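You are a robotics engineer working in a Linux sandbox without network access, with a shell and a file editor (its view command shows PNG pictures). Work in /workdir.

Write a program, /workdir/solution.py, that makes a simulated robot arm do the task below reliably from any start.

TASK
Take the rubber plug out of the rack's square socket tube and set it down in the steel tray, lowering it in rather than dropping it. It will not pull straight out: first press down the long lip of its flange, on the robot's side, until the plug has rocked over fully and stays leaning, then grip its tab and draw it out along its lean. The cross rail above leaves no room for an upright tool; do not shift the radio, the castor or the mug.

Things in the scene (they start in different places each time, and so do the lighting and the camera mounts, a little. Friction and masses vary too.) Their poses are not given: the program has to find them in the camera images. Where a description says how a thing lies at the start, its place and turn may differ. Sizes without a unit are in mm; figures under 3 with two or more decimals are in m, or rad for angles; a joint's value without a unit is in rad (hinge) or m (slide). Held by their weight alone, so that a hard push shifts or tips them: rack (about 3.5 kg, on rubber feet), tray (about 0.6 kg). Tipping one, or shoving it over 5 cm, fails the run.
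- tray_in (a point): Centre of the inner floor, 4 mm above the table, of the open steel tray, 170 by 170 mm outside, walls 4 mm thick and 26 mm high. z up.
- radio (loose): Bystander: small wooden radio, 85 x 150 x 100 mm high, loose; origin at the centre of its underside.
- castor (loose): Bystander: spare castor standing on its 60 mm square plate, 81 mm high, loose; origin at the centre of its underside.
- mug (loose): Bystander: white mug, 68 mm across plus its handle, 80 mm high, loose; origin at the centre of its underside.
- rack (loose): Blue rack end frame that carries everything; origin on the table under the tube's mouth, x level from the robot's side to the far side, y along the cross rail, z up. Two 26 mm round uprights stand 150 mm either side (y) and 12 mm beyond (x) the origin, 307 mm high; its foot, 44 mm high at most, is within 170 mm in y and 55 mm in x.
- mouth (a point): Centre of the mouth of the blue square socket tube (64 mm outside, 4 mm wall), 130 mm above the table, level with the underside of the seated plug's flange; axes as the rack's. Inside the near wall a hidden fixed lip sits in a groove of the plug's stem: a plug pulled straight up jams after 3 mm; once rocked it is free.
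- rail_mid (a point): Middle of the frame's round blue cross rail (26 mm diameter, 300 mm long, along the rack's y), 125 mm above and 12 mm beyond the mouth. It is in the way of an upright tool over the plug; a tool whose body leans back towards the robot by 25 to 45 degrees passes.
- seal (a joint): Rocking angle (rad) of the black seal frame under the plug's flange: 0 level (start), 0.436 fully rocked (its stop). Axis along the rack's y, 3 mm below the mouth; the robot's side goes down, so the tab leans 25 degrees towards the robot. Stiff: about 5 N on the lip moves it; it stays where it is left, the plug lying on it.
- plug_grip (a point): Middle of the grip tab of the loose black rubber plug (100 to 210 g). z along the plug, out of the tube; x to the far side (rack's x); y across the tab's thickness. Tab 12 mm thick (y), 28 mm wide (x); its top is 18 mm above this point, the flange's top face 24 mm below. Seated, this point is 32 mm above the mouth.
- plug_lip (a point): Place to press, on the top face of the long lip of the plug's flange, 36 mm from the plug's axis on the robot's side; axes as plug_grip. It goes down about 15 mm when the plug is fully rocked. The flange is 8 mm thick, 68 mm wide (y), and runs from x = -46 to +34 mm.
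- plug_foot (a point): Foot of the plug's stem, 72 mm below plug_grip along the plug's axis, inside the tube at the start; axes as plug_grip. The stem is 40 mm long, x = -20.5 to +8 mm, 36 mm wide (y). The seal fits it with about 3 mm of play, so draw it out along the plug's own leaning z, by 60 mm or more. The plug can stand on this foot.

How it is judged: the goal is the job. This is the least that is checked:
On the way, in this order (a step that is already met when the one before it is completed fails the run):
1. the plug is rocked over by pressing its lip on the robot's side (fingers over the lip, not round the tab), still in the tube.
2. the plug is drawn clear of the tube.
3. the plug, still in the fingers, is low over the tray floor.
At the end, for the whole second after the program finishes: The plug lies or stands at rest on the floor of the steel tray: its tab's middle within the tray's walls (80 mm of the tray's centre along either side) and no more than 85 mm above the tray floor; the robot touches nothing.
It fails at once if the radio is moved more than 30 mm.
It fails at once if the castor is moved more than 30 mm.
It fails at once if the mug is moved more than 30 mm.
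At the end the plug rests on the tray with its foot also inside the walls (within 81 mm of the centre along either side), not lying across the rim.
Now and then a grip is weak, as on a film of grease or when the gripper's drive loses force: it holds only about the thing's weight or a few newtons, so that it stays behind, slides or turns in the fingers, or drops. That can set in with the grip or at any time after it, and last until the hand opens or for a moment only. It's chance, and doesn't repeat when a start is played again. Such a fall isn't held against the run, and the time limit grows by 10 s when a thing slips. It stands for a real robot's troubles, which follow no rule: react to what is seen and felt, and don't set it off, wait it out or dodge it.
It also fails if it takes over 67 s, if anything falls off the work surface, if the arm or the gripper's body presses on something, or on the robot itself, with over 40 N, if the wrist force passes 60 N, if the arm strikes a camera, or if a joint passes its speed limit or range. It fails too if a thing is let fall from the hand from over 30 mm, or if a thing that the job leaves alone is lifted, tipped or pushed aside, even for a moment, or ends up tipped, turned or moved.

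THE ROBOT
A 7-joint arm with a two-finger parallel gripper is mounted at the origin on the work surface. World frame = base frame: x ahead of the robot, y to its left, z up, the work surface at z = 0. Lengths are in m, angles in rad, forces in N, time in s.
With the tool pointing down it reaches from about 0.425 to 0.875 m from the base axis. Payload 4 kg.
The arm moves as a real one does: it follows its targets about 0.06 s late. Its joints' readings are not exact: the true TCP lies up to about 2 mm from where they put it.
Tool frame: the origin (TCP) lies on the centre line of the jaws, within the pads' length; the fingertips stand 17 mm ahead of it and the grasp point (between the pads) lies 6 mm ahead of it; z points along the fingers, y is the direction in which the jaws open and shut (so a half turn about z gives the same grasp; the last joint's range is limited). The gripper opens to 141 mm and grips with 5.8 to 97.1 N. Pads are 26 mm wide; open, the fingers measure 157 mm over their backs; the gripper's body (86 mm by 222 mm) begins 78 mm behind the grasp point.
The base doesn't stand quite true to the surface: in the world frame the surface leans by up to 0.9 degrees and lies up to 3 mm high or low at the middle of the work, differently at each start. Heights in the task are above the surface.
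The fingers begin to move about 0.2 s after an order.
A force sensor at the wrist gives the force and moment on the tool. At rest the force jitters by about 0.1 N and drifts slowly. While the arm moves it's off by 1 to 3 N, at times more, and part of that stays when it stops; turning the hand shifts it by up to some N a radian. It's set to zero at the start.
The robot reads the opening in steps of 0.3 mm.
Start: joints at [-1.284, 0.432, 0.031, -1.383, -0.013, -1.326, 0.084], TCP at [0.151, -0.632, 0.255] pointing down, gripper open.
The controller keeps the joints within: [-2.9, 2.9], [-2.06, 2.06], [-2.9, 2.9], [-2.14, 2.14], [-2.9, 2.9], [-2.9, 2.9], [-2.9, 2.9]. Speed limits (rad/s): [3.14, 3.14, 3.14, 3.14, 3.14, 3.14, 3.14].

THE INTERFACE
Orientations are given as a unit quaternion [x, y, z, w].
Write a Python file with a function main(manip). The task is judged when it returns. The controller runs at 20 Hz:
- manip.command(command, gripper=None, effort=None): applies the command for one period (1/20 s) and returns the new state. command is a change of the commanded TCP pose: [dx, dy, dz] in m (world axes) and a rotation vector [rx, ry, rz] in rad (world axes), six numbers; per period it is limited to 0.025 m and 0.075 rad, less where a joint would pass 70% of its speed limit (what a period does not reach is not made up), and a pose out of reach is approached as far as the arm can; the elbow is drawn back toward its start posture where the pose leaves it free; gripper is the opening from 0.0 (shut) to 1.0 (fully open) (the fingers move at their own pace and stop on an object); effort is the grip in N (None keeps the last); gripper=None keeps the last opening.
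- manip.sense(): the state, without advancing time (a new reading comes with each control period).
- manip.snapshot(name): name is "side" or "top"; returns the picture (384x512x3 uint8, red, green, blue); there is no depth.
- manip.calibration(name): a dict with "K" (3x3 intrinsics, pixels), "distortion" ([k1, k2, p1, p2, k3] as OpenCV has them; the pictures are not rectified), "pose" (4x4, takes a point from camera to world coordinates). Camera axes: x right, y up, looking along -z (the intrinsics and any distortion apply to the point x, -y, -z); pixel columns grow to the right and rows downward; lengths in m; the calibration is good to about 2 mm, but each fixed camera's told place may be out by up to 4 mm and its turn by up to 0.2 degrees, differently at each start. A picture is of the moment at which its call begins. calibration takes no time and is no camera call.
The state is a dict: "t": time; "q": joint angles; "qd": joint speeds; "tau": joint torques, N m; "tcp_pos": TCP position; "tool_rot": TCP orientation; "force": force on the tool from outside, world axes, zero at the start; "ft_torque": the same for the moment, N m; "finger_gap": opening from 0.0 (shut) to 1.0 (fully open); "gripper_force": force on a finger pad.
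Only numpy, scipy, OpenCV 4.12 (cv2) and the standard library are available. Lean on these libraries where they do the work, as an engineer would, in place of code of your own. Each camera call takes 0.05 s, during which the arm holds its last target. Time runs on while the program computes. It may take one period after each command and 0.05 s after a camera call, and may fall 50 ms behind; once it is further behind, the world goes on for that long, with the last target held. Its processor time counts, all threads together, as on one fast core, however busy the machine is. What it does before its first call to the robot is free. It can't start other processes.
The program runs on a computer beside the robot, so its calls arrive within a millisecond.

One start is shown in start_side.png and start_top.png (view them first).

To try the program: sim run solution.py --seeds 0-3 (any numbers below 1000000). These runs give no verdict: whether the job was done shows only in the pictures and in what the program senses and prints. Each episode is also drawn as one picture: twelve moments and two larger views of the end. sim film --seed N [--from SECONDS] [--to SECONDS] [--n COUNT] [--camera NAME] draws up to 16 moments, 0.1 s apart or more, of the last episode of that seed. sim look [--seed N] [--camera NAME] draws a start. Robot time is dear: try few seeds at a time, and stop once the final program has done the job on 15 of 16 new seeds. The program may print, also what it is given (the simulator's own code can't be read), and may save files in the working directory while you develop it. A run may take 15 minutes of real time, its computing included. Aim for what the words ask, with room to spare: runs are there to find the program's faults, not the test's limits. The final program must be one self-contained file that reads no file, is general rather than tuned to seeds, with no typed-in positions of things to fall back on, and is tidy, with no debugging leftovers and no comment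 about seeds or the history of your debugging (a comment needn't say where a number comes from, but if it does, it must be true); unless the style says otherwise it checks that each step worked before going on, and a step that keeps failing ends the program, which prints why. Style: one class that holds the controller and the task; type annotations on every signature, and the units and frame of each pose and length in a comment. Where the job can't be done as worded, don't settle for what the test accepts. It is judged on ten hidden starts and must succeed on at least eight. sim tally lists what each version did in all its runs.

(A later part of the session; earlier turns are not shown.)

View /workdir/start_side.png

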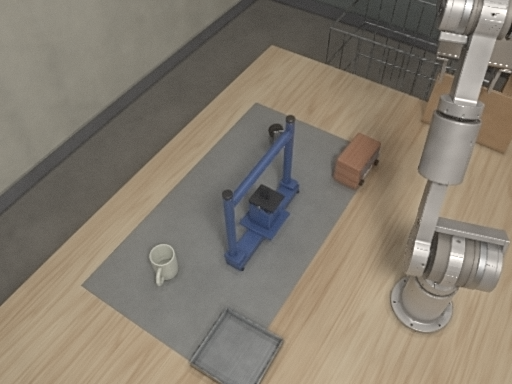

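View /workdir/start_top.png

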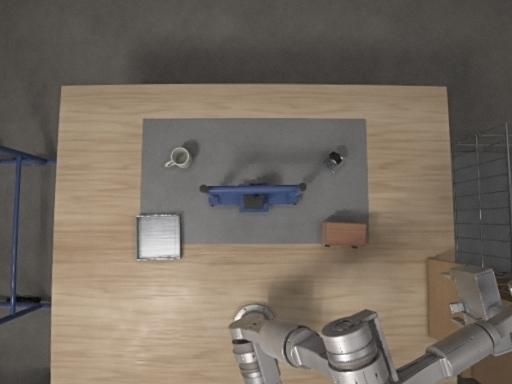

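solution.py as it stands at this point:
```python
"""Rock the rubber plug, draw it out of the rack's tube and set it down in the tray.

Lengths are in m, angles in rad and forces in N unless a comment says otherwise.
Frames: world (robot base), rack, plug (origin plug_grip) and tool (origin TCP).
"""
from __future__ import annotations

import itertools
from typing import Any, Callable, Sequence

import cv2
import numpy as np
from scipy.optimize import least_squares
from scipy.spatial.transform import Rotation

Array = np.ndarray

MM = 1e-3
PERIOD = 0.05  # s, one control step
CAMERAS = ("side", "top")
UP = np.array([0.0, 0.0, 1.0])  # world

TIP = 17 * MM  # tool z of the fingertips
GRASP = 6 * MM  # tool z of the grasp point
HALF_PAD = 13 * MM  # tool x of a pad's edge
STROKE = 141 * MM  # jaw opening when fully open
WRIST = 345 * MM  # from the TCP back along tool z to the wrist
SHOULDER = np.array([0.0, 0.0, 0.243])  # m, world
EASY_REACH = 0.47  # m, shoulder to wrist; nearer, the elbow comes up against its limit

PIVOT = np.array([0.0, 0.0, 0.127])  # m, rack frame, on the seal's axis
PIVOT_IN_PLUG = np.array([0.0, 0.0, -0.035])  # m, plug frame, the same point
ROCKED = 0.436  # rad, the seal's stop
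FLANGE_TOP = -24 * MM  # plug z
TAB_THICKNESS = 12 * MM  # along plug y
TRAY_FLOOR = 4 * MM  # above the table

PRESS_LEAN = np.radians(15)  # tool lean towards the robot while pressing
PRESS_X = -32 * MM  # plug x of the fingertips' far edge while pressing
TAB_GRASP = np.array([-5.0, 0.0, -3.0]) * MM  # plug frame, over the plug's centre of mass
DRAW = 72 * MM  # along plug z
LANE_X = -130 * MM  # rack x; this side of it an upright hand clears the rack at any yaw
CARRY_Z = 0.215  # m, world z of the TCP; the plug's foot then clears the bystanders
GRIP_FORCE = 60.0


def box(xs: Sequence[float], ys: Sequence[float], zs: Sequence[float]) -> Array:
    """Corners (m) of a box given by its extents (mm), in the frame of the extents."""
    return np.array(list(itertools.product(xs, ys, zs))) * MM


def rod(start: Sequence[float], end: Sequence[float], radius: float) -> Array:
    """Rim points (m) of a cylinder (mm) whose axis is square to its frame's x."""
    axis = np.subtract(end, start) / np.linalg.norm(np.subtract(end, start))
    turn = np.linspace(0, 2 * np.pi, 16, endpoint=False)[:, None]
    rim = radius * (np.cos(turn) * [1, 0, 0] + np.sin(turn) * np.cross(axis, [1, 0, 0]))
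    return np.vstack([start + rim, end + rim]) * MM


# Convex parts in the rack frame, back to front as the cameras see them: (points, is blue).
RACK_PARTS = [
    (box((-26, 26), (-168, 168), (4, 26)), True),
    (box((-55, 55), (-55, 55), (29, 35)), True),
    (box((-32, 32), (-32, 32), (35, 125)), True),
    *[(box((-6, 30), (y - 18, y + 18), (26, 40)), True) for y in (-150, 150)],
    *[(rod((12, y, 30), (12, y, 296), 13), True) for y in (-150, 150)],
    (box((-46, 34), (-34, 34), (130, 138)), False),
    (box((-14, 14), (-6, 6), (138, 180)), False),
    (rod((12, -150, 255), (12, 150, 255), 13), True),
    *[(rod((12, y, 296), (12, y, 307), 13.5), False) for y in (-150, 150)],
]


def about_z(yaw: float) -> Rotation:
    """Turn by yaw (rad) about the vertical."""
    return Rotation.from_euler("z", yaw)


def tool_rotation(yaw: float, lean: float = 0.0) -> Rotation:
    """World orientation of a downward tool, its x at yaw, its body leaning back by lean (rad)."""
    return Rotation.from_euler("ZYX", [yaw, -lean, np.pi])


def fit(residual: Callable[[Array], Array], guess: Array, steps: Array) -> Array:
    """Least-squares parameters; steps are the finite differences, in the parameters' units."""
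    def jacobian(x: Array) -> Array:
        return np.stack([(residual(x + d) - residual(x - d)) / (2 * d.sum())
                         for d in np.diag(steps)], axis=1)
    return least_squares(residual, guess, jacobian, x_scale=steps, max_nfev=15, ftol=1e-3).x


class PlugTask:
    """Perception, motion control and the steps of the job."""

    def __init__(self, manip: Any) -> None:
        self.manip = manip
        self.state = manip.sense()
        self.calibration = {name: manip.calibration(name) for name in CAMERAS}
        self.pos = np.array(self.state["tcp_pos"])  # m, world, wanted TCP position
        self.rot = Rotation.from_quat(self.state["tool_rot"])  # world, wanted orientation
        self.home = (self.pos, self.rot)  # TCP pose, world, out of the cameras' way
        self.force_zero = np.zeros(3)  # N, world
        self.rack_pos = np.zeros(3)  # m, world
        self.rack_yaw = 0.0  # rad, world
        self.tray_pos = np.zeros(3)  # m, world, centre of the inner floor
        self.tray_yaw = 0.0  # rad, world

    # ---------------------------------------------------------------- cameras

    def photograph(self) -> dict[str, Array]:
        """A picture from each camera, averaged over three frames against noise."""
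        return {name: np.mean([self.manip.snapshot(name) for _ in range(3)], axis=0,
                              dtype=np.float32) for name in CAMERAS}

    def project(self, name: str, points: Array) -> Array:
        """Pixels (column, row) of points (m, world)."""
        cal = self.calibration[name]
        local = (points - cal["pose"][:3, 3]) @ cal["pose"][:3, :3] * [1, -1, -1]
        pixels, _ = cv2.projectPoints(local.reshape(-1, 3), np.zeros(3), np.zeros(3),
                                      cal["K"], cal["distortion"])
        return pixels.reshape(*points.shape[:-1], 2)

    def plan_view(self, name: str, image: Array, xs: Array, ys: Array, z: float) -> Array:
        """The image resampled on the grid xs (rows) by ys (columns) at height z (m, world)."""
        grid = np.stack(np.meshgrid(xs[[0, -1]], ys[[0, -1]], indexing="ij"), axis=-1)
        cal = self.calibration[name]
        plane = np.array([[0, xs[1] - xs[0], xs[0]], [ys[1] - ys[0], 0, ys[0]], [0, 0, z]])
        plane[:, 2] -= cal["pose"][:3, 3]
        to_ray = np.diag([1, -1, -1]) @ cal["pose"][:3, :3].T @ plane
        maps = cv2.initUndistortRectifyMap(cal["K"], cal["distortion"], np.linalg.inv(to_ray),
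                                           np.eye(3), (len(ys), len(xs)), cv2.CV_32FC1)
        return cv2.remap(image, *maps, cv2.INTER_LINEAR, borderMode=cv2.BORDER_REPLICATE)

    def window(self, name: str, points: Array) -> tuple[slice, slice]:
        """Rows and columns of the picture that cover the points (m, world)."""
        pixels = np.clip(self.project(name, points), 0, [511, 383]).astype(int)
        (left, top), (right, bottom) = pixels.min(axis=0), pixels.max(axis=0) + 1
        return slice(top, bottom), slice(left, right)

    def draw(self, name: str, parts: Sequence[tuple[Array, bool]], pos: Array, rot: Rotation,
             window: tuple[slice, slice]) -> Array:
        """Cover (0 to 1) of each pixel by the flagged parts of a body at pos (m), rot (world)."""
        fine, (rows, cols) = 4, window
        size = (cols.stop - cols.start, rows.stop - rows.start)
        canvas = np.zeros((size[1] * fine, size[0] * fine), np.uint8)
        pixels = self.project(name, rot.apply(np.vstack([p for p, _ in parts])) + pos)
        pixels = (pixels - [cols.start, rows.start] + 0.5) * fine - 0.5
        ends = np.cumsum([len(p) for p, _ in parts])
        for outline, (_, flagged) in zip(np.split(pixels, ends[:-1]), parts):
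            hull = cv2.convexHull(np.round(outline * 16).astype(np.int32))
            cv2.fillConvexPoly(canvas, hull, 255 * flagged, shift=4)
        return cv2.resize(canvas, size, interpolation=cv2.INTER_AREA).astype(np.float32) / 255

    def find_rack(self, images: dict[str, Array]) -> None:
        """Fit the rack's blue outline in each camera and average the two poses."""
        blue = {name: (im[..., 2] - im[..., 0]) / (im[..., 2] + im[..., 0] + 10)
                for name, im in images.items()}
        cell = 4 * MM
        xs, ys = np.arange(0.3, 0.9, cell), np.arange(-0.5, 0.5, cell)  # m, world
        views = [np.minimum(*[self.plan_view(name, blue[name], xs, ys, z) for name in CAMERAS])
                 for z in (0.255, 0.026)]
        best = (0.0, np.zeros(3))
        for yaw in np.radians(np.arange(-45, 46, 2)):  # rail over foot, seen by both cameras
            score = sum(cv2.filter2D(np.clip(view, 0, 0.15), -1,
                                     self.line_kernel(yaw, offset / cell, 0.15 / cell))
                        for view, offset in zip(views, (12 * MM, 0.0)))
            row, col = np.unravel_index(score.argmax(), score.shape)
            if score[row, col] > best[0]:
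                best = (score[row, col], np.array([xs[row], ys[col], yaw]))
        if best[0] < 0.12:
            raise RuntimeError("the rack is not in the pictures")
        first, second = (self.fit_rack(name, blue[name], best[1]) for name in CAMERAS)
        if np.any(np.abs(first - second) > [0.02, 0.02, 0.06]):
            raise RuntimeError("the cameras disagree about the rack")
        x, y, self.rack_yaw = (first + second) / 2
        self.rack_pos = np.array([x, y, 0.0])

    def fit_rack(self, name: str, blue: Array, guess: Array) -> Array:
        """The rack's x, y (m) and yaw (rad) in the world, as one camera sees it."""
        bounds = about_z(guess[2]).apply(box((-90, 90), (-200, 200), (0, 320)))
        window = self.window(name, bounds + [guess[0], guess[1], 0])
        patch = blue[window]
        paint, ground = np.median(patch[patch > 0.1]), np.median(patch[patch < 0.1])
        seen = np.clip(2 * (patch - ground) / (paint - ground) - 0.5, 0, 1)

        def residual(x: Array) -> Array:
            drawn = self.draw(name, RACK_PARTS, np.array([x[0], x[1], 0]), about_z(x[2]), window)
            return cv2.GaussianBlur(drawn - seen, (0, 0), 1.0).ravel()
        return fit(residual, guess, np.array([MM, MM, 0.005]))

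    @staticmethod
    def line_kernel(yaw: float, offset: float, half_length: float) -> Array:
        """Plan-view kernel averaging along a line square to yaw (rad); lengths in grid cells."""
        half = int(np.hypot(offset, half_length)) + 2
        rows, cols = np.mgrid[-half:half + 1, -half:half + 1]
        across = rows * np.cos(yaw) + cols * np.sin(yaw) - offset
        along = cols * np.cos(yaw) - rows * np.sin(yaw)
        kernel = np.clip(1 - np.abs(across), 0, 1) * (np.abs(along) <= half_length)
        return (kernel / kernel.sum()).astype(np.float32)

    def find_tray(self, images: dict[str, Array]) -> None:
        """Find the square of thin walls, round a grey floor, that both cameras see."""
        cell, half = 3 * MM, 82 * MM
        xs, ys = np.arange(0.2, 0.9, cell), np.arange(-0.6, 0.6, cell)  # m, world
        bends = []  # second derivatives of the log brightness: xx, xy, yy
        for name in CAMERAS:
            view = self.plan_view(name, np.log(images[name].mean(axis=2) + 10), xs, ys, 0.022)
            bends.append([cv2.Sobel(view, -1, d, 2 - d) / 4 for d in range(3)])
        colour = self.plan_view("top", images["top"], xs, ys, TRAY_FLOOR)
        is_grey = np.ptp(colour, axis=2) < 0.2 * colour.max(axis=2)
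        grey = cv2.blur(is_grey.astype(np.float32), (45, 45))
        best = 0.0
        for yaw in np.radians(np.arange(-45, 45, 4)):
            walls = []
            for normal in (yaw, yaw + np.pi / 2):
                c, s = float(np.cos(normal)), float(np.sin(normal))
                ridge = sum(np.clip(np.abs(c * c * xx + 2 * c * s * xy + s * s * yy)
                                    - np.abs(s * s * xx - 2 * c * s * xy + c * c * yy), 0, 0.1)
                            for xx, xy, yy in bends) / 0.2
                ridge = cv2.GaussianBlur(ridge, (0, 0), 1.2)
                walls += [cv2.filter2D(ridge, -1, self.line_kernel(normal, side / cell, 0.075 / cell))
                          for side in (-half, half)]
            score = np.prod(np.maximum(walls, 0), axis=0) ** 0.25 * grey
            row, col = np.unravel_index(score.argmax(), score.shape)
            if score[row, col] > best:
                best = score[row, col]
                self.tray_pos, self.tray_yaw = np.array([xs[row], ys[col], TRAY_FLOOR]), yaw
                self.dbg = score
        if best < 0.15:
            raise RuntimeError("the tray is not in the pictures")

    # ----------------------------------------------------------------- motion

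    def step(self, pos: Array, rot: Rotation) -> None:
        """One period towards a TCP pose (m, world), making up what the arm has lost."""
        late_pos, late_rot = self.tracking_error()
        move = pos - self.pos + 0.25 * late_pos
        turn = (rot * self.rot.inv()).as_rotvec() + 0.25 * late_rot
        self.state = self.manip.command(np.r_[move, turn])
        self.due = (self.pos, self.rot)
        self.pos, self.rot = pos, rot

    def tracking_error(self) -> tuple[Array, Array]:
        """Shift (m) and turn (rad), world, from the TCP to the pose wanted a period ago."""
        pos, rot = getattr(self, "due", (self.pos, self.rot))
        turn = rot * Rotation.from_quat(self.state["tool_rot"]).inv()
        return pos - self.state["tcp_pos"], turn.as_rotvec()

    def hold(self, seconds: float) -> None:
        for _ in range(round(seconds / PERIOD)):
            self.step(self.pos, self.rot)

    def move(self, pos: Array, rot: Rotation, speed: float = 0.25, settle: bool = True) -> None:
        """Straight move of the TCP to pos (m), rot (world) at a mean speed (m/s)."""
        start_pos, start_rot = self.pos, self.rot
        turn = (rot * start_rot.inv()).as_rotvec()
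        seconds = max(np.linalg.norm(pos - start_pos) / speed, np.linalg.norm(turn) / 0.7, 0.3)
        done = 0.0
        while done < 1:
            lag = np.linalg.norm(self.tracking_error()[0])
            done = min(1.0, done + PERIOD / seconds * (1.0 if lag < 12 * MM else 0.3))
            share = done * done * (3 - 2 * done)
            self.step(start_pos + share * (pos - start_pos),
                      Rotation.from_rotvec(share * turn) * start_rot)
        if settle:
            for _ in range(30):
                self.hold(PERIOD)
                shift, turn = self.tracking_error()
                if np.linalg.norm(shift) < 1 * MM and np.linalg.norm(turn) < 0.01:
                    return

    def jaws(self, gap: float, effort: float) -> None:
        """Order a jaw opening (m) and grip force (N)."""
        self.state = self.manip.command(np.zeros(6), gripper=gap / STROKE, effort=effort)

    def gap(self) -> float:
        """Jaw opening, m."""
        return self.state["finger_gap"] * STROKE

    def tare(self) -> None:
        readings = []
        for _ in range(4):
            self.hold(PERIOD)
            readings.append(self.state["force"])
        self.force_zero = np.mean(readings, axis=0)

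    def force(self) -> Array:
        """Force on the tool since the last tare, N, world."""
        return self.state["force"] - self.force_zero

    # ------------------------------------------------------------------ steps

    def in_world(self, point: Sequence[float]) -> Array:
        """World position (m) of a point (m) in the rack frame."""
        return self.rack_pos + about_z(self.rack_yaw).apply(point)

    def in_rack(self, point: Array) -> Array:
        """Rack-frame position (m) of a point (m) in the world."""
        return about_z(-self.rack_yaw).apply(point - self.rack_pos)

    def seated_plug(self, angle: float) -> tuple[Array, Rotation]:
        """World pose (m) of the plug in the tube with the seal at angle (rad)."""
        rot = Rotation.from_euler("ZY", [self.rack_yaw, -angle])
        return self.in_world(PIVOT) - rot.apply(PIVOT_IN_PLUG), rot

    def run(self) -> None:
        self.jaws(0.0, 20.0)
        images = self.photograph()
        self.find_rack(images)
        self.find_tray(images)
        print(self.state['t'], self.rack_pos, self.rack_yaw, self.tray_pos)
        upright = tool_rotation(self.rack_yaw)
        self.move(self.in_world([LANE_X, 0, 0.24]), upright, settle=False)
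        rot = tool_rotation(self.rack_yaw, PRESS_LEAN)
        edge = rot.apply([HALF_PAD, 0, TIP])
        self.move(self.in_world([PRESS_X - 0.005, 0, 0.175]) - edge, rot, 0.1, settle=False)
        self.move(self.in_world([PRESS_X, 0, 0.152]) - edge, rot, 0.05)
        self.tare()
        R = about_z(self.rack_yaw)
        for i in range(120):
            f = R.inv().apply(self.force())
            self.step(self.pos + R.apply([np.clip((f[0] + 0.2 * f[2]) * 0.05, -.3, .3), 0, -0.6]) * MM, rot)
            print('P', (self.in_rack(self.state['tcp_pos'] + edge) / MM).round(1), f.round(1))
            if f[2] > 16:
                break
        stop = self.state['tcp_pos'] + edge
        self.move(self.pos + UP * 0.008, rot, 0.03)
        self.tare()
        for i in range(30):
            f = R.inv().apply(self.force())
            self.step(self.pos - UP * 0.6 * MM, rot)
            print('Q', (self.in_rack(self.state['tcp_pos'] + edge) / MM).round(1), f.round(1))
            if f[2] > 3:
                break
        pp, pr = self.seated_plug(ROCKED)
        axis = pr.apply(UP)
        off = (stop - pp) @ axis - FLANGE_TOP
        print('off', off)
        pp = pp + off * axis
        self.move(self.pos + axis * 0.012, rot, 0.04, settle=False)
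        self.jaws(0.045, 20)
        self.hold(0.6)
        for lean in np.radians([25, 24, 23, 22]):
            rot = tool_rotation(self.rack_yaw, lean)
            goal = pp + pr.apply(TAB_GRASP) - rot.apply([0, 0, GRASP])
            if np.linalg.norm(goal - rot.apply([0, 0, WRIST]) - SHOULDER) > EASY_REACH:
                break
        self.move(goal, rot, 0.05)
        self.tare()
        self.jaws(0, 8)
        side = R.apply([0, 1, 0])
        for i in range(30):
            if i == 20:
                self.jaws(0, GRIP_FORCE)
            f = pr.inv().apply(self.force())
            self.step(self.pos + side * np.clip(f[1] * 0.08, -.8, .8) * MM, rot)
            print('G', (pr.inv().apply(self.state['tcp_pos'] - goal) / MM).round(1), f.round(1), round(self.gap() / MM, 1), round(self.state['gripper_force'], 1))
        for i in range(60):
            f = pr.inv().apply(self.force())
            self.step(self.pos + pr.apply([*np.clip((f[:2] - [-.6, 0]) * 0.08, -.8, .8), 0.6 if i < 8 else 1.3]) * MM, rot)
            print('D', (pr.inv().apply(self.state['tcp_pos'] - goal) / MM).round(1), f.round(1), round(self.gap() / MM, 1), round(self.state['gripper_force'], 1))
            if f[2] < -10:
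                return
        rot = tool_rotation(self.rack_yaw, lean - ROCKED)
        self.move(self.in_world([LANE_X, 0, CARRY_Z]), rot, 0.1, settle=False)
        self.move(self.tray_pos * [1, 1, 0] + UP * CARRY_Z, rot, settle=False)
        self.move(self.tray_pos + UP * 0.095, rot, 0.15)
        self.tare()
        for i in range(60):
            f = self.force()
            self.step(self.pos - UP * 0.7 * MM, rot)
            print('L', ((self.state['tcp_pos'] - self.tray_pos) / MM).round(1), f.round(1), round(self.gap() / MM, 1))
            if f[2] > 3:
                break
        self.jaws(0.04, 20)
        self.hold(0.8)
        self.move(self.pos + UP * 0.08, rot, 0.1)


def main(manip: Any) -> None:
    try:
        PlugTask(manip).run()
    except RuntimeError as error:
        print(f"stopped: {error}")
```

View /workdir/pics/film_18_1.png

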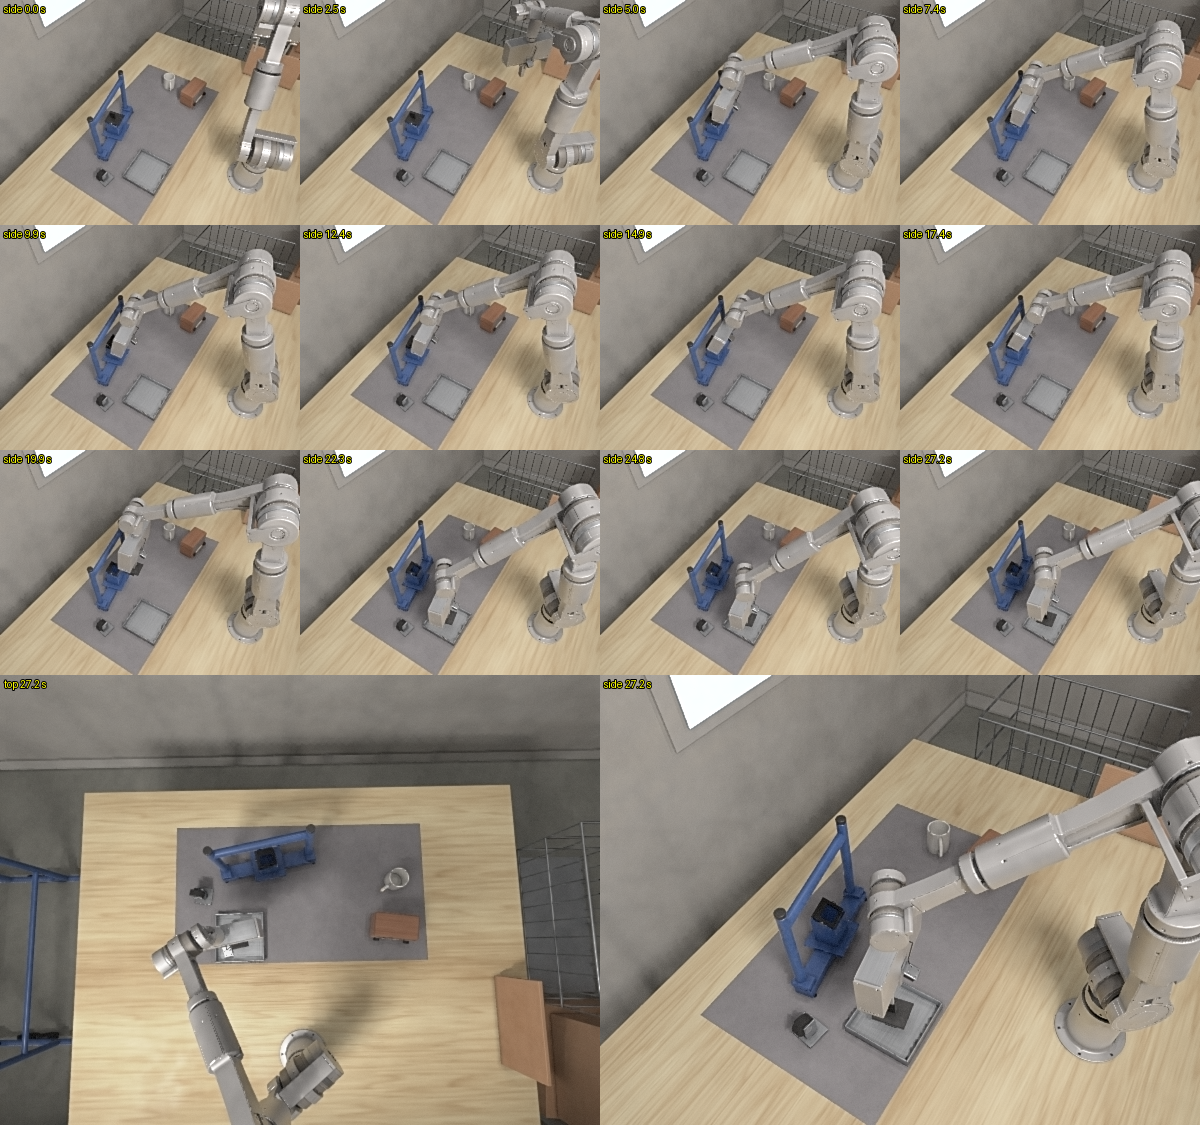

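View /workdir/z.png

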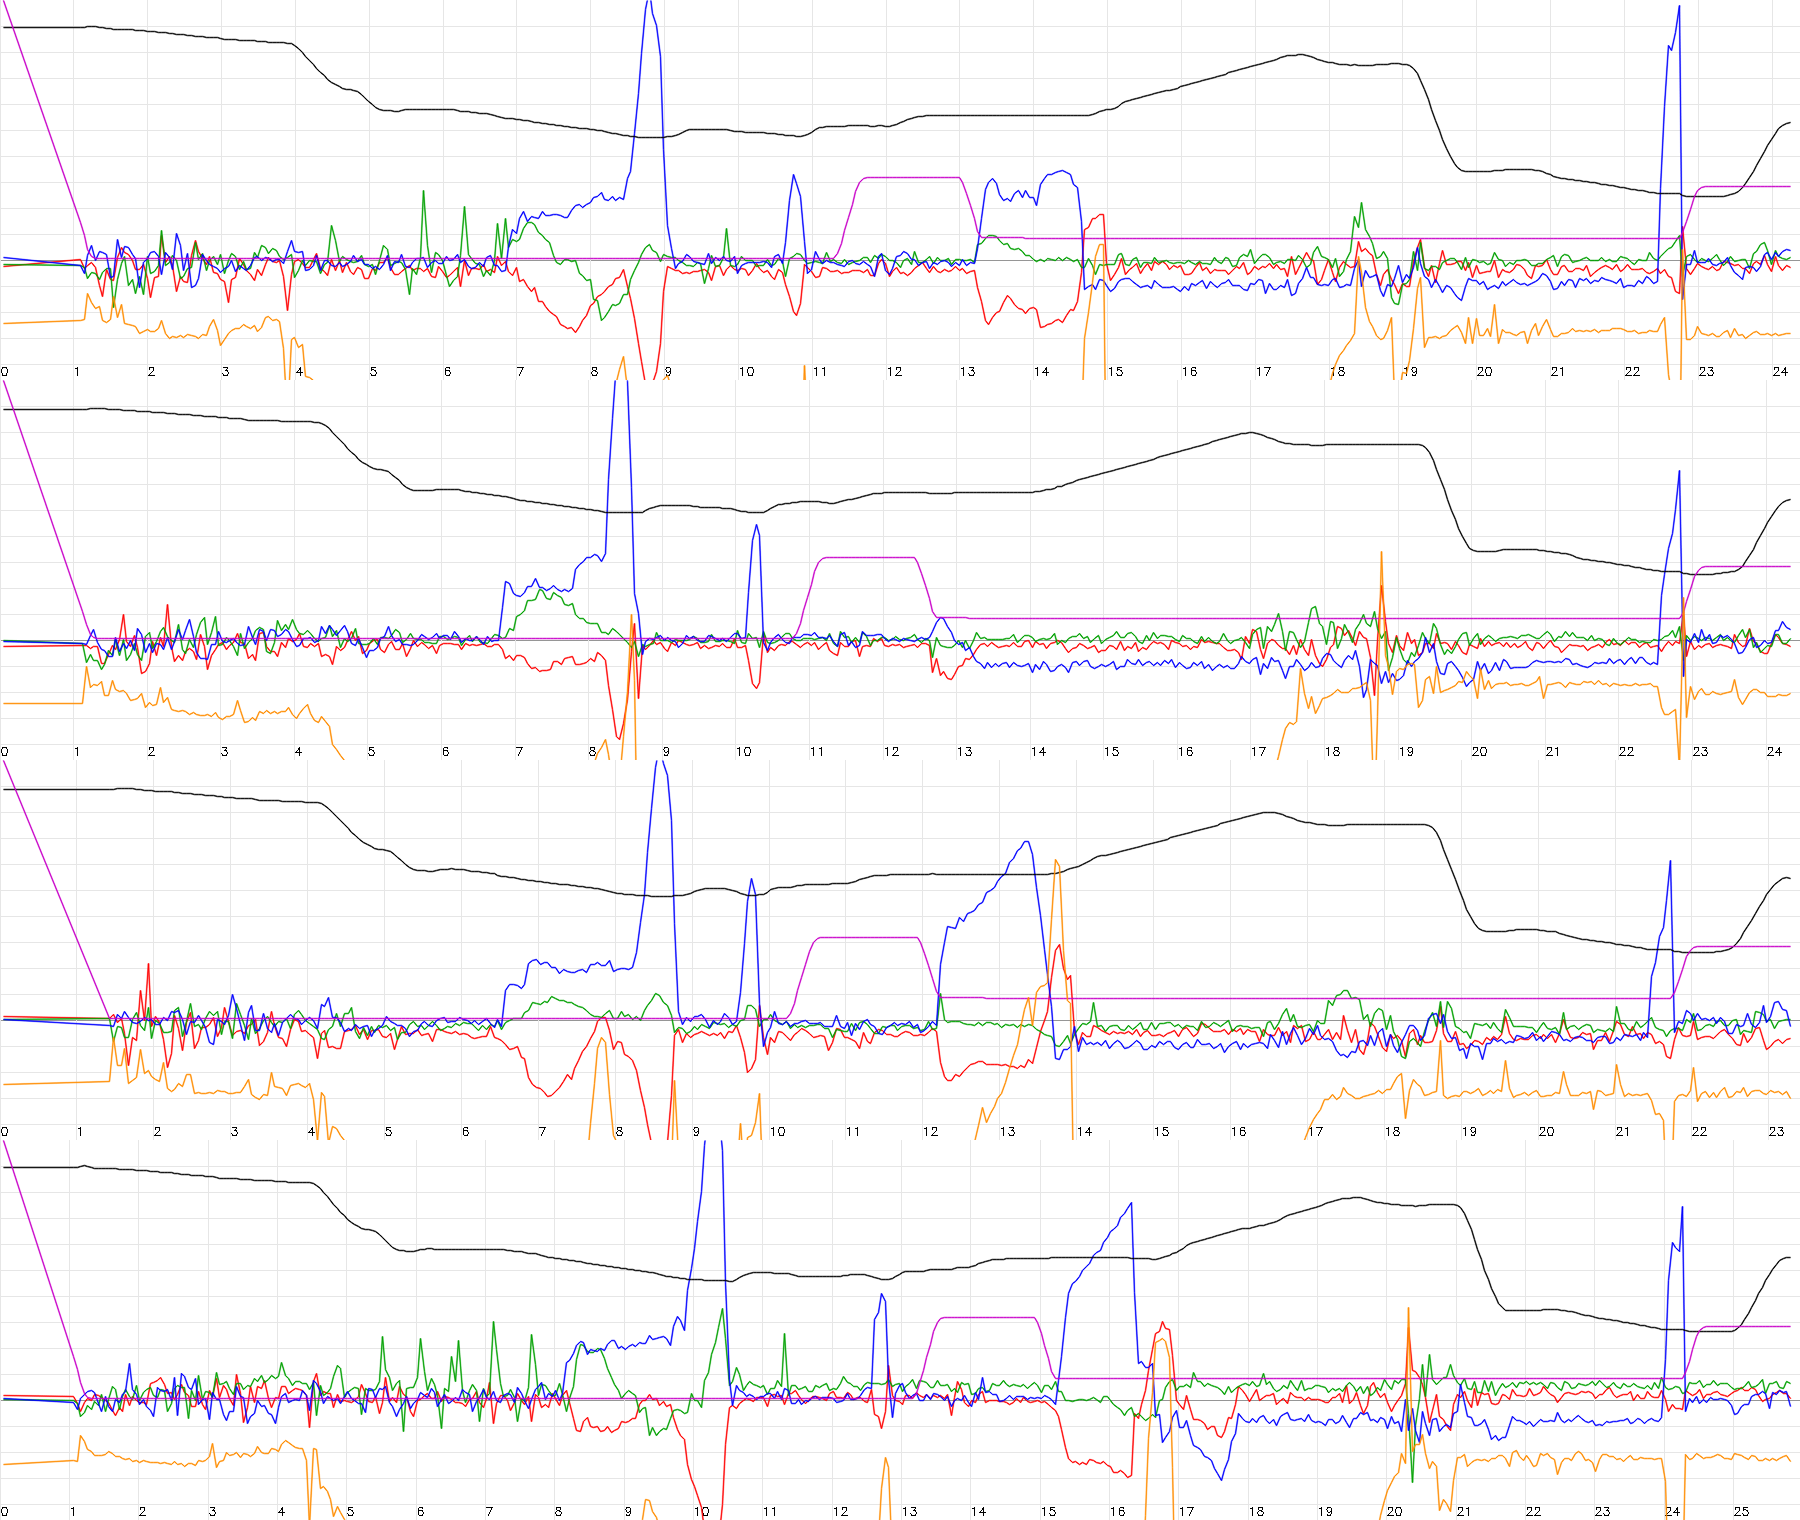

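```bash
cd /workdir; python3 - <<'E'
s=open('solution.py').read()
head=s[:s.index("    # ----------------------------------------------------------------- motion")]
head=head.replace("        grid = np.stack(np.meshgrid(xs[[0, -1]], ys[[0, -1]], indexing=\"ij\"), axis=-1)\n","").replace("                self.dbg = score\n","")
head=head.replace('''Array = np.ndarray
''','''Array = np.ndarray
Pose = tuple[Array, Rotation]  # position (m) and orientation
''').replace("import itertools\n","import itertools\nfrom collections import deque\n")
head=head.replace('''CAMERAS = (''','''TIME_LIMIT = 67.0  # s
ATTEMPTS = 5
CAMERAS = (''')
head=head.replace('''EASY_REACH = 0.47  # m, shoulder to wrist; nearer, the elbow comes up against its limit
''','''MIN_REACH = 0.455  # m, shoulder to wrist; nearer, the elbow is at its limit
EASY_REACH = 0.475  # m, the same with room to spare
''')
head=head.replace('''TRAY_FLOOR = 4 * MM  # above the table
''','''FLANGE_MIDDLE = np.array([-6.0, 0.0, -28.0]) * MM  # plug frame
FLANGE_SIZE = (80 * MM, 68 * MM)  # along plug x and y
FOOT = np.array([0.0, 0.0, -72.0]) * MM  # plug frame
TRAY_FLOOR = 4 * MM  # above the table
TRAY_INSIDE = 80 * MM  # from the tray's centre to its walls
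''')
head=head.replace('''GRIP_FORCE = 60.0
''','''SOFT_GRIP, FIRM_GRIP = 8.0, 60.0  # N
''')
head=head.replace('''

def about_z(''','''SEAL = box((-38, 38), (-34, 34), (110, 146))  # rack frame, room for the seal at any angle
# Plug frame: flange, tab and stem.
PLUG_PARTS = [(box((-46, 34), (-34, 34), (-32, -24)), True),
              (box((-14, 14), (-6, 6), (-24, 18)), True),
              (box((-20.5, 8), (-18, 18), (-72, -32)), True)]
# Tool frame, generous: the gripper's body, the bracket on its side, the flange and the wrist.
HAND_BOXES = [box((-43, 43), (-111, 111), (-180, -72)), box((-95, -43), (-35, 35), (-140, -65)),
              box((-45, 45), (-45, 45), (-290, -180)), box((-90, 90), (-110, 110), (-400, -290))]


def about_z(''')
head=head.replace('''def fit(residual''','''def reach(pos: Array, rot: Rotation) -> float:
    """Distance (m) from shoulder to wrist with the TCP at pos (m), rot (world)."""
    return float(np.linalg.norm(pos - rot.apply([0, 0, WRIST]) - SHOULDER))


def between(start: Pose, end: Pose, share: float) -> Pose:
    """The pose a share (0 to 1) of the way from start to end, in their common frame."""
    turn = (end[1] * start[1].inv()).as_rotvec()
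    return start[0] + share * (end[0] - start[0]), Rotation.from_rotvec(share * turn) * start[1]


def fill(points: Array) -> Array:
    """A grid, 12 mm apart at most, through the bounding box of points (m, same frame)."""
    axes = [np.linspace(low, high, int((high - low) / (12 * MM)) + 2)
            for low, high in zip(points.min(axis=0), points.max(axis=0))]
    return np.stack(np.meshgrid(*axes), axis=-1).reshape(-1, 3)


def resting_attitudes() -> list[Rotation]:
    """Orientations of the plug lying on each large face of its convex hull."""
    corners = np.vstack([points for points, _ in PLUG_PARTS])
    normals = np.unique(ConvexHull(corners).equations[:, :3].round(3), axis=0)
    return [Rotation.align_vectors(-UP, normal)[0] for normal in normals]


def fit(residual''').replace("from scipy.spatial.transform","from scipy.spatial import ConvexHull\nfrom scipy.spatial.transform").replace("each large face","each face")
a=head.index("        self.pos = np.array(self.state"); b=head.index("    # ---------------------------------------------------------------- cameras")
head=head[:a]+'''        self.pos = np.array(self.state["tcp_pos"])  # m, world, wanted TCP position
        self.rot = Rotation.from_quat(self.state["tool_rot"])  # world, wanted orientation
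        self.due = (self.pos, self.rot)  # m, world, where the lagging TCP should be by now
        self.home = (self.pos, self.rot)  # m, world, TCP pose out of the cameras' way
        self.forces = deque([self.state["force"]], maxlen=3)  # N, world, latest readings
        self.force_zero = np.zeros(3)  # N, world
        self.held_width = 0.0  # m, jaw opening on the plug; 0 with the hand empty
        self.first_images: dict[str, Array] = {}
        self.rack_pos = np.zeros(3)  # m, world
        self.rack_yaw = 0.0  # rad, world
        self.tray_pos = np.zeros(3)  # m, world, centre of the inner floor
        self.tray_yaw = 0.0  # rad, world
        self.obstacles = np.zeros((0, 3))  # m, world, points of the rack and the tray's rim
        self.seal_angle = 0.0  # rad, as last felt
        self.lift = 0.0  # m, world z of the rack as felt, less its z as seen

'''+head[b:]
head=head.replace('''        x, y, self.rack_yaw = (first + second) / 2
        self.rack_pos = np.array([x, y, 0.0])
''','''        x, y, self.rack_yaw = (first + second) / 2
        self.rack_pos = np.array([x, y, 0.0])
        for name, own in zip(CAMERAS, (first, second)):  # bring the two cameras into agreement
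            pose = np.array(self.calibration[name]["pose"])
            pose[:2, 3] += [x, y] - own[:2]
            self.calibration[name] = {**self.calibration[name], "pose": pose}
''')
rest='''    def find_plug(self, images: dict[str, Array]) -> Pose | None:
        return None

    # --------------------------------------------------------------- geometry

    def in_world(self, points: Array | Sequence[float]) -> Array:
        """World positions (m) of points (m) in the rack frame."""
        return self.rack_pos + about_z(self.rack_yaw).apply(points)

    def in_rack(self, point: Array) -> Array:
        """Rack-frame position (m) of a point (m) in the world."""
        return about_z(-self.rack_yaw).apply(point - self.rack_pos)

    def seated_plug(self, angle: float) -> Pose:
        """World pose (m) of the plug in the tube with the seal at angle (rad)."""
        rot = Rotation.from_euler("ZY", [self.rack_yaw, -angle])
        return self.in_world(PIVOT) + self.lift * UP - rot.apply(PIVOT_IN_PLUG), rot

    def is_in_tray(self, plug: Pose) -> bool:
        """Whether the plug at this world pose (m) rests on the tray's floor, within its walls."""
        pos, rot = plug
        ends = about_z(-self.tray_yaw).apply([pos - self.tray_pos,
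                                              pos + rot.apply(FOOT) - self.tray_pos])
        lowest = min(rot.apply(points)[:, 2].min() for points, _ in PLUG_PARTS) + pos[2]
        return bool(np.abs(ends[:, :2]).max() < TRAY_INSIDE and lowest < 20 * MM)

    def map_obstacles(self) -> None:
        """Gather the points (m, world) that the hand has to keep away from."""
        rack = [fill(points) for points, blue in RACK_PARTS if blue or points[0, 2] > 0.2]
        wall = fill(box((82, 84), (-84, 84), (20, 22)))  # m, from tray_in
        rim = [about_z(self.tray_yaw + side * np.pi / 2).apply(wall) for side in range(4)]
        self.obstacles = np.vstack([self.in_world(np.vstack([*rack, fill(SEAL)])),
                                    np.vstack(rim) + self.tray_pos])

    def clearance(self, path: Sequence[Pose], gap: float) -> float:
        """Least distance (m) to an obstacle along TCP poses (m, world), the jaws gap (m) apart."""
        fingers = [box((-14, 14), (0, side * 8), (-72, 17)) + [0, side * gap / 2, 0]
                   for side in (-1, 1)]
        boxes = np.array(HAND_BOXES + fingers)
        low, high = boxes.min(axis=1)[:, None], boxes.max(axis=1)[:, None]
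        least = np.inf
        for start, end in zip(path, path[1:]):
            swept = np.linalg.norm(end[0] - start[0]) + 0.15 * (end[1] * start[1].inv()).magnitude()
            for share in np.linspace(0, 1, int(swept / (40 * MM)) + 2):
                pos, rot = between(start, end, share)
                local = (self.obstacles - pos) @ rot.as_matrix()
                outside = np.maximum(np.maximum(low - local, local - high), 0)
                least = min(least, np.sqrt(np.einsum("ijk,ijk->ij", outside, outside).min()),
                            (rot.apply(boxes.reshape(-1, 3)) + pos)[:, 2].min())
        return least

    def route(self, goal: Pose) -> list[Pose]:
        """TCP poses (m, world) from here to goal, as low as is clear, past the rack's near side."""
        for height in (CARRY_Z, 0.31, 0.42):  # m, world
            halves = []
            for pos, rot in ((self.pos, self.rot), goal):
                x, y, z = self.in_rack(pos)
                z = max(z, height)
                halves.append([(self.in_world([x, y, z]), rot),
                               (self.in_world([min(x, LANE_X), y, z]), rot)])
            sides = [self.in_rack(pos)[1] for pos in (self.pos, goal[0])]
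            crossing = min(sides) < -0.05 and max(sides) > 0.05
            hub = [(self.in_world([LANE_X, 0, height]), tool_rotation(self.rack_yaw))] * int(crossing)
            path = halves[0] + hub + halves[1][::-1]
            if self.clearance(path, self.gap()) > 20 * MM:
                break
        return path + [goal]

    # ----------------------------------------------------------------- motion

    def send(self, change: Array, **grip: float) -> None:
        """One control period: change of the TCP target (m and rad, world) and gripper orders."""
        self.state = self.manip.command(change, **grip)
        self.forces.append(self.state["force"])
        self.due = (self.pos, self.rot)

    def tracking_error(self) -> Array:
        """Shift (m) and turn (rad), world, from the TCP to where it should be by now."""
        turn = self.due[1] * Rotation.from_quat(self.state["tool_rot"]).inv()
        return np.r_[self.due[0] - self.state["tcp_pos"], turn.as_rotvec()]

    def step(self, pos: Array, rot: Rotation, catch_up: bool) -> None:
        """One period to a TCP pose (m, world); catch_up makes good what the arm has lost."""
        change = np.r_[pos - self.pos, (rot * self.rot.inv()).as_rotvec()]
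        if catch_up:
            error, slack = self.tracking_error(), np.repeat([0.4 * MM, 0.002], 3)
            change += 0.25 * (error - np.clip(error, -slack, slack))
        self.send(change)
        self.pos, self.rot = pos, rot

    def hold(self, seconds: float) -> None:
        """Keep the present target."""
        for _ in range(round(seconds / PERIOD)):
            self.send(np.zeros(6))

    def move(self, pos: Array, rot: Rotation, speed: float, settle: bool = False) -> None:
        """Straight move of the TCP through free space to pos (m), rot (world); speed in m/s."""
        start = (self.pos, self.rot)
        seconds = max(np.linalg.norm(pos - self.pos) / speed,
                      (rot * self.rot.inv()).magnitude() / 0.7)
        done = 1.0 if seconds < 1e-3 else 0.0
        while done < 1:
            lagging = np.linalg.norm(self.tracking_error()[:3]) > 12 * MM
            done = min(1.0, done + PERIOD / max(seconds, 0.3) * (0.3 if lagging else 1.0))
            self.step(*between(start, (pos, rot), done * done * (3 - 2 * done)), catch_up=True)
            if np.linalg.norm(self.force()) > 22:
                raise RuntimeError("the hand ran into something")
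        for count in range(20 * settle):
            self.step(pos, rot, catch_up=True)
            error = self.tracking_error()
            if count > 1 and np.linalg.norm(error[:3]) < 1.5 * MM and np.abs(error[3:]).max() < 0.01:
                break

    def travel(self, goal: Pose) -> bool:
        """Follow the route to a TCP pose (m, world); False if the plug is lost on the way."""
        for pos, rot in self.route(goal):
            self.move(pos, rot, 0.28)
            if self.has_lost_plug():
                return False
        return True

    def tare(self) -> None:
        """Take the force at rest as zero."""
        self.hold(0.2)
        self.force_zero = np.mean(self.forces, axis=0)

    def force(self) -> Array:
        """Force on the tool since the last tare, freed of single spikes (N, world)."""
        return np.median(self.forces, axis=0) - self.force_zero

    def give_way(self, force: Array, slack: float) -> Array:
        """Shift (m, world) for one period that yields to force (N, world) beyond slack (N)."""
        size = np.linalg.norm(force)
        return force / max(size, 1e-6) * np.clip(size - slack, 0, 10) * 0.05 * MM

    def relax(self, seconds: float, wanted: Array) -> None:
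        """Yield until about the wanted force (N, world) is left on the tool."""
        for _ in range(round(seconds / PERIOD)):
            self.step(self.pos + self.give_way(self.force() - wanted, 1.0), self.rot, catch_up=False)

    def feel(self, direction: Array, distance: float, stride: float, limit: float,
             slack: float = 2.0, need_firm_grip: bool = False) -> bool:
        """Creep up to distance (m) along direction (world), stride (m) a period, yielding
        sideways to force beyond slack (N). True if a resistance of limit (N) ends the move."""
        start = self.pos
        while (self.pos - start) @ direction < distance:
            if self.has_lost_plug() or (need_firm_grip and not self.has_firm_grip()):
                break
            force = self.force()
            resistance = -force @ direction
            if resistance > limit:
                return True
            latest = (self.force_zero - self.state["force"]) @ direction
            pace = np.clip(1.5 * (1 - max(latest, resistance) / limit), 0.2, 1)
            shift = pace * stride * direction + self.give_way(force + resistance * direction, slack)
            self.step(self.pos + shift, self.rot, catch_up=np.linalg.norm(force) < 2)
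        return False

    # ---------------------------------------------------------------- gripper

    def gap(self) -> float:
        """Jaw opening, m."""
        return self.state["finger_gap"] * STROKE

    def set_jaws(self, gap: float) -> None:
        """Bring the jaws to an opening (m) with nothing held."""
        self.held_width = 0.0
        self.send(np.zeros(6), gripper=min(gap / STROKE, 1.0), effort=20.0)
        for _ in range(40):
            if abs(self.gap() - gap) < 3 * MM:
                return
            self.hold(PERIOD)

    def grip(self, narrowest: float, widest: float) -> bool:
        """Close softly, centre by feel, then squeeze; True if firm at a width (m) in the range."""
        self.tare()
        self.send(np.zeros(6), gripper=0.0, effort=SOFT_GRIP)
        for _ in range(40):
            self.relax(PERIOD, np.zeros(3))
            if self.state["gripper_force"] > 0.7 * SOFT_GRIP or self.gap() < 2 * MM:
                break
        self.relax(0.3, np.zeros(3))
        self.send(np.zeros(6), effort=FIRM_GRIP)
        self.relax(0.4, np.zeros(3))
        self.held_width = self.gap()
        return narrowest < self.held_width < widest and self.has_firm_grip()

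    def has_firm_grip(self) -> bool:
        """Whether the pads press about as hard as ordered."""
        return self.state["gripper_force"] > 0.6 * FIRM_GRIP

    def has_lost_plug(self) -> bool:
        """Whether the jaws have run shut on what they held."""
        return self.held_width > 0 and self.gap() < 6 * MM

    # ------------------------------------------------------------------ steps

    def rock_plug(self) -> bool:
        """Press the lip down to the seal's stop; True if the plug then stays leaning there."""
        rot = tool_rotation(self.rack_yaw, PRESS_LEAN)
        edge = rot.apply([HALF_PAD, 0, TIP])  # m, world, from the TCP to the fingertips' far edge
        plug_pos, plug_rot = self.seated_plug(self.seal_angle)
        lip = plug_pos + plug_rot.apply([PRESS_X, 0, FLANGE_TOP]) - edge  # m, world, of the TCP
        self.move(lip + plug_rot.apply([-8 * MM, 0, 45 * MM]), rot, 0.12)
        self.set_jaws(0.0)
        self.move(lip + plug_rot.apply([0, 0, 15 * MM]), rot, 0.06, settle=True)
        self.tare()
        touched = self.feel(-UP, 35 * MM, 0.7 * MM, 2.0)
        first_touch = self.state["tcp_pos"]  # m, world
        stopped = touched and self.feel(-UP, 28 * MM, 0.6 * MM, 15.0)
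        stop = self.state["tcp_pos"]  # m, world
        self.move(self.pos + 6 * MM * UP, rot, 0.03)
        self.hold(0.2)
        stayed = self.feel(-UP, 10 * MM, 0.6 * MM, 2.5) and self.state["tcp_pos"][2] < stop[2] + 2.5 * MM

        plug_pos, plug_rot = self.seated_plug(ROCKED)
        axis = plug_rot.apply(UP)
        self.move(self.pos + 12 * MM * axis, rot, 0.04)
        high = ((stop + edge - plug_pos) @ axis - FLANGE_TOP) / axis[2]  # m, felt less expected
        sunk = first_touch[2] - stop[2]  # m
        print(f"pressed the lip {sunk / MM:.1f} mm down, stop {high / MM:+.1f} mm from expected")
        if self.seal_angle == ROCKED:
            return stopped and stayed and abs(high) < 5 * MM
        if not (stopped and stayed and sunk > 10 * MM and abs(high) < 12 * MM):
            return False
        self.seal_angle, self.lift = ROCKED, high
        return True

    def tab_grasp(self) -> Pose:
        """TCP pose (m, world) on the rocked plug's tab, leaning with it as far as reach allows."""
        plug_pos, plug_rot = self.seated_plug(ROCKED)
        for lean in np.radians([25, 24, 23, 22]):
            rot = tool_rotation(self.rack_yaw, lean)
            pos = plug_pos + plug_rot.apply(TAB_GRASP) - rot.apply([0, 0, GRASP])
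            if reach(pos, rot) > EASY_REACH:
                break
        return pos, rot

    def draw_plug(self) -> tuple[bool, bool]:
        """Grip the tab and draw the plug out. Returns (in hand, surely still in the tube)."""
        pos, rot = self.tab_grasp()
        axis = self.seated_plug(ROCKED)[1].apply(UP)
        self.set_jaws(45 * MM)
        self.move(pos, rot, 0.05, settle=True)
        if not self.grip(TAB_THICKNESS - 3 * MM, TAB_THICKNESS + 3 * MM):
            print(f"poor grip on the tab: {self.gap() / MM:.1f} mm, {self.state['gripper_force']:.0f} N")
            drawn = 0.0
        else:
            start = self.pos
            jammed = self.feel(axis, DRAW, 1.3 * MM, 10.0, slack=1.0, need_firm_grip=True)
            drawn = (self.pos - start) @ axis  # m
            if not jammed and not self.has_lost_plug() and self.has_firm_grip():
                return True, False
            print(f"the plug {'jammed' if jammed else 'slipped'} after {drawn / MM:.0f} mm")
            self.feel(-axis, drawn, 1.3 * MM, 6.0, slack=1.0)
        self.set_jaws(45 * MM)
        self.move(pos + DRAW * axis, rot, 0.08)
        return False, drawn < 40 * MM

    def take_from_tube(self) -> tuple[bool, bool]:
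        """Rock and draw the plug. Returns (in hand, surely still in the tube)."""
        if not self.rock_plug():
            print("the plug is not felt to be rocked over")
            self.move(self.pos + self.rot.apply([0, 0, -45 * MM]), self.rot, 0.08)
            return False, self.seal_angle != ROCKED
        return self.draw_plug()

    def leave_rack(self) -> None:
        """Back out from under the rail, turning the hand so that a drawn plug hangs upright."""
        rot = tool_rotation(self.rack_yaw) * self.seated_plug(ROCKED)[1].inv()
        upright = about_z(self.rack_yaw) * self.seated_plug(ROCKED)[1].inv() * self.tab_grasp()[1]
        self.move(self.in_world([LANE_X, 0, CARRY_Z]), upright, 0.12)

    def flange_grasp(self, plug: Pose) -> tuple[Pose, float]:
        """Best TCP pose (m, world) across the flange of a loose plug, and the width (m) held."""
        plug_pos, plug_rot = plug
        axes = plug_rot.as_matrix().T
        best, best_score = None, -np.inf
        for index, sign in itertools.product((0, 1), (-1, 1)):
            across, along = sign * axes[index], axes[1 - index]
            if abs(across[2]) > 0.6:
                continue
            point = plug_pos + plug_rot.apply(FLANGE_MIDDLE) + 10 * MM * along * along[2] + self.lift * UP
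            yaw = np.arctan2(across[0], -across[1])
            twist = abs(np.angle(np.exp(1j * (yaw - np.arctan2(point[1], point[0])))))
            if twist > np.radians(115):
                continue
            tilt = np.arcsin(across[2])
            for lean, roll in itertools.product(np.radians(np.arange(-45, 46, 15)), (0, -0.2, 0.2)):
                rot = tool_rotation(yaw, lean) * Rotation.from_euler("x", roll - tilt)
                pos = point - rot.apply([0, 0, GRASP])
                if reach(pos, rot) < MIN_REACH:
                    continue
                score = min(reach(pos, rot) - EASY_REACH, 0) - 0.012 * abs(lean) - 0.04 * abs(roll) - 0.001 * twist
                if score + 20 * MM < best_score:
                    continue
                above = pos - rot.apply([0, 0, 0.1])
                path = [(pos, rot), (above, rot), (above + 0.2 * UP, rot)]
                room = self.clearance(path, FLANGE_SIZE[index] + 26 * MM)
                score += min(room, 20 * MM)
                if room > 2 * MM and score > best_score:
                    best, best_score = ((pos, rot), FLANGE_SIZE[index]), score
        if best is None:
            raise RuntimeError("the fallen plug lies where the hand cannot get at it")
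        return best

    def pick_up(self, plug: Pose) -> bool:
        """Take the loose plug at its world pose (m) by the flange; True if it is in the hand."""
        (pos, rot), width = self.flange_grasp(plug)
        forward = rot.apply(UP)
        self.send(np.zeros(6), gripper=(width + 26 * MM) / STROKE, effort=20.0)
        self.travel((pos - 0.1 * forward, rot))
        self.move(pos - 50 * MM * forward, rot, 0.1, settle=True)
        self.tare()
        blocked = self.feel(forward, 50 * MM, 1.1 * MM, 4.0) and (pos - self.pos) @ forward > 12 * MM
        held = not blocked and self.grip(width - 12 * MM, width + 12 * MM)
        if not held:
            print(f"missed the loose plug: {self.gap() / MM:.1f} mm, {self.state['gripper_force']:.0f} N")
            self.set_jaws(width + 26 * MM)
        self.move(self.pos + 8 * MM * UP, rot, 0.04)
        self.move(pos - 0.1 * forward + 8 * MM * UP, rot, 0.12)
        return held and not self.has_lost_plug()

    def set_down(self, height: float) -> bool:
        """Lower the plug, which hangs height (m) below the TCP, to the tray's floor and let go."""
        hover = self.tray_pos + (height + 35 * MM + self.lift) * UP  # m, world
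        azimuth = np.arctan2(hover[1], hover[0])
        best, best_score = self.rot, -np.inf
        for turn in np.radians(np.arange(-90, 91, 30)):
            rot = about_z(turn) * self.rot
            if (about_z(-azimuth) * rot).apply([1, 0, 0])[0] < -0.4:
                continue  # too near the end of the last joint's range
            room = self.clearance([(hover, rot), (hover + 0.2 * UP, rot)], self.gap())
            score = (min(room, 30 * MM) + min(reach(hover - 35 * MM * UP, rot) - EASY_REACH, 0)
                     - 0.004 * abs(turn))
            if score > best_score:
                best, best_score = rot, score
        landed = self.travel((hover + 20 * MM * UP, best))
        if landed:
            self.move(hover, best, 0.06, settle=True)
            self.tare()
            landed = self.feel(-UP, 55 * MM, 0.8 * MM, 3.5) and not self.has_lost_plug()
        if landed:
            self.relax(0.3, 2.0 * UP)
        elif not self.has_lost_plug():
            raise RuntimeError("no floor is felt under the plug")
        self.set_jaws(self.gap() + 30 * MM)
        self.hold(0.2)
        self.move(self.pos + 60 * MM * UP, self.rot, 0.1)
        return landed

    def look_for_plug(self) -> Pose | None:
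        """From the starting pose, the plug's world pose (m) if it lies loose, else None."""
        self.held_width = 0.0
        self.travel(self.home)
        self.hold(0.2)
        return self.find_plug(self.photograph())

    def run(self) -> None:
        """Do the whole job, taking the plug again from wherever a slip leaves it."""
        self.first_images = self.photograph()
        self.send(np.zeros(6), gripper=0.0, effort=20.0)
        self.find_rack(self.first_images)
        self.find_tray(self.first_images)
        self.map_obstacles()
        front = (self.in_world([LANE_X, 0, CARRY_Z]), tool_rotation(self.rack_yaw))  # m, world
        loose, at_rack = None, False
        for _ in range(ATTEMPTS):
            if loose is None:
                if not at_rack:
                    self.travel(front)
                held, at_rack = self.take_from_tube()
                if at_rack:
                    continue
                self.leave_rack()
                height = TAB_GRASP[2] - FOOT[2] + GRASP
            else:
                held = self.pick_up(loose)
                height = 50 * MM
            lowered = held and not self.has_lost_plug() and self.set_down(height)
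            loose = self.look_for_plug()
            return
        raise RuntimeError(f"the plug is not in the tray after {ATTEMPTS} attempts")


def main(manip: Any) -> None:
    try:
        PlugTask(manip).run()
    except RuntimeError as error:
        print(f"stopped: {error}")
'''
open('solution.py','w').write(head+rest)
E
cat > drop.py <<'E'

_send = PlugTask.send
def _dsend(self, change, **grip):
    if not hasattr(self,'_rng'):
        self._rng=np.random.default_rng(int(abs(self.calibration['top']['pose'][2][3])*1e6)); self._at=self._rng.uniform(LO,HI); self._t0=None; self._n=0
    if self.held_width>0 and self._t0 is None: self._t0=self.state['t']
    if self._t0 is not None and self.state['t']>self._t0+self._at and self._n<6:
        self._n+=1
        if self._n==1: grip=dict(gripper=0.16); print('DEV DROP at',round(self._at,2),self.in_rack(self.pos).round(3))
        if self._n==6: grip=dict(gripper=0.0)
    _send(self, change, **grip)
PlugTask.send=_dsend
E
(cat solution.py; echo "LO,HI=3.2,6.0"; cat drop.py wrap.py) > dev.py; rm d/r_*; sim run dev.py --seeds 4-9
```

```text
seed 4: ran (24.82 s, 0.52 s of it while the program computed)
  peaks (forces smoothed over 0.04 s; joint_speed as a share of its limit): {'wrist_N': 16.02, 'joint_speed': 0.35}
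  printed:
    pressed the lip 19.9 mm down, stop +1.0 mm from expected
    DEV DROP at 4.39 [-0.13   0.283  0.215]
    d/r_391145_18307.pkl maxq [1.29 0.53 0.54 2.08 0.25 1.37 0.87] 11.57:12mm/8N 11.92:12mm/60N 16.97:15mm/0N
seed 5: ran (22.99 s, 0.59 s of it while the program computed)
  peaks (forces smoothed over 0.04 s; joint_speed as a share of its limit): {'wrist_N': 16.19, 'joint_speed': 0.38}
  printed:
    pressed the lip 20.8 mm down, stop -3.2 mm from expected
    DEV DROP at 3.25 [-0.112 -0.     0.217]
    d/r_388083_18313.pkl maxq [1.28 0.5  0.38 1.98 0.15 1.34 0.53] 12.59:12mm/8N 12.94:12mm/60N 16.84:15mm/0N
seed 6: ran (25.51 s, 0.76 s of it while the program computed)
  peaks (forces smoothed over 0.04 s; joint_speed as a share of its limit): {'wrist_N': 18.83, 'joint_speed': 0.33}
  printed:
    pressed the lip 19.0 mm down, stop +2.1 mm from expected
    the plug slipped after 32 mm
    DEV DROP at 3.25 [-0.047  0.     0.219]
    pressed the lip 3.3 mm down, stop +7.1 mm from expected
    the plug is not felt to be rocked over
    d/r_429819_18313.pkl maxq [1.29 0.53 0.49 2.08 0.21 1.34 0.16] 11.71:16mm/1N 11.76:12mm/8N 12.11:12mm/60N 13.76:12mm/25N 13.81:12mm/11N 13.86:12mm/60N 14.76:12mm/20N 14.96:15mm/0N
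seed 7: ran (23.88 s, 0.53 s of it while the program computed)
  peaks (forces smoothed over 0.04 s; joint_speed as a share of its limit): {'wrist_N': 16.11, 'joint_speed': 0.36}
  printed:
    pressed the lip 18.6 mm down, stop +3.1 mm from expected
    DEV DROP at 3.76 [-0.166  0.044  0.215]
    d/r_366942_18309.pkl maxq [1.28 0.53 0.53 1.99 0.21 1.35 0.94] 11.48:12mm/8N 11.83:12mm/60N 16.28:15mm/0N
seed 8: ran (25.06 s, 0.81 s of it while the program computed)
  peaks (forces smoothed over 0.04 s; joint_speed as a share of its limit): {'wrist_N': 15.91, 'joint_speed': 0.33}
  printed:
    pressed the lip 20.4 mm down, stop -2.0 mm from expected
    DEV DROP at 5.47 [-0.147 -0.341  0.112]
    d/r_416624_18335.pkl maxq [1.29 0.51 0.37 2.1  0.15 1.33 0.81] 12.06:12mm/8N 12.41:12mm/60N 18.56:15mm/0N 18.91:9mm/68N 18.96:3mm/3N 19.01:1mm/3N 19.76:4mm/5N 19.81:9mm/5N 19.86:16mm/5N 19.91:23mm/4N 19.96:28mm/4N 20.01:30mm/4N 20.31:30mm/0N
seed 9: ran (21.07 s, 0.72 s of it while the program computed)
  peaks (forces smoothed over 0.04 s; joint_speed as a share of its limit): {'wrist_N': 33.94, 'joint_speed': 0.33}
  printed:
    pressed the lip 19.2 mm down, stop +0.5 mm from expected
    DEV DROP at 5.48 [-0.216 -0.179  0.115]
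    stopped: the hand ran into something
    d/r_400219_18331.pkl maxq [1.29 0.44 0.37 2.08 0.17 1.32 0.67] 11.97:16mm/2N 12.03:12mm/8N 12.38:12mm/60N 18.52:15mm/0N 18.88:9mm/61N 18.93:3mm/15N 18.98:1mm/15N 19.18:4mm/13N 19.23:9mm/14N 19.27:16mm/14N 19.32:23mm/13N 19.38:29mm/14N 19.43:32mm/16N
seed 4 drawn, picture: /workdir/pics/film_24_4.png
seed 5 drawn, picture: /workdir/pics/film_24_5.png
seed 6 drawn, picture: /workdir/pics/film_24_6.png
seed 7 drawn, picture: /workdir/pics/film_24_7.png
seed 8 drawn, picture: /workdir/pics/film_24_8.png
seed 9 drawn, picture: /workdir/pics/film_24_9.png
6 run
```

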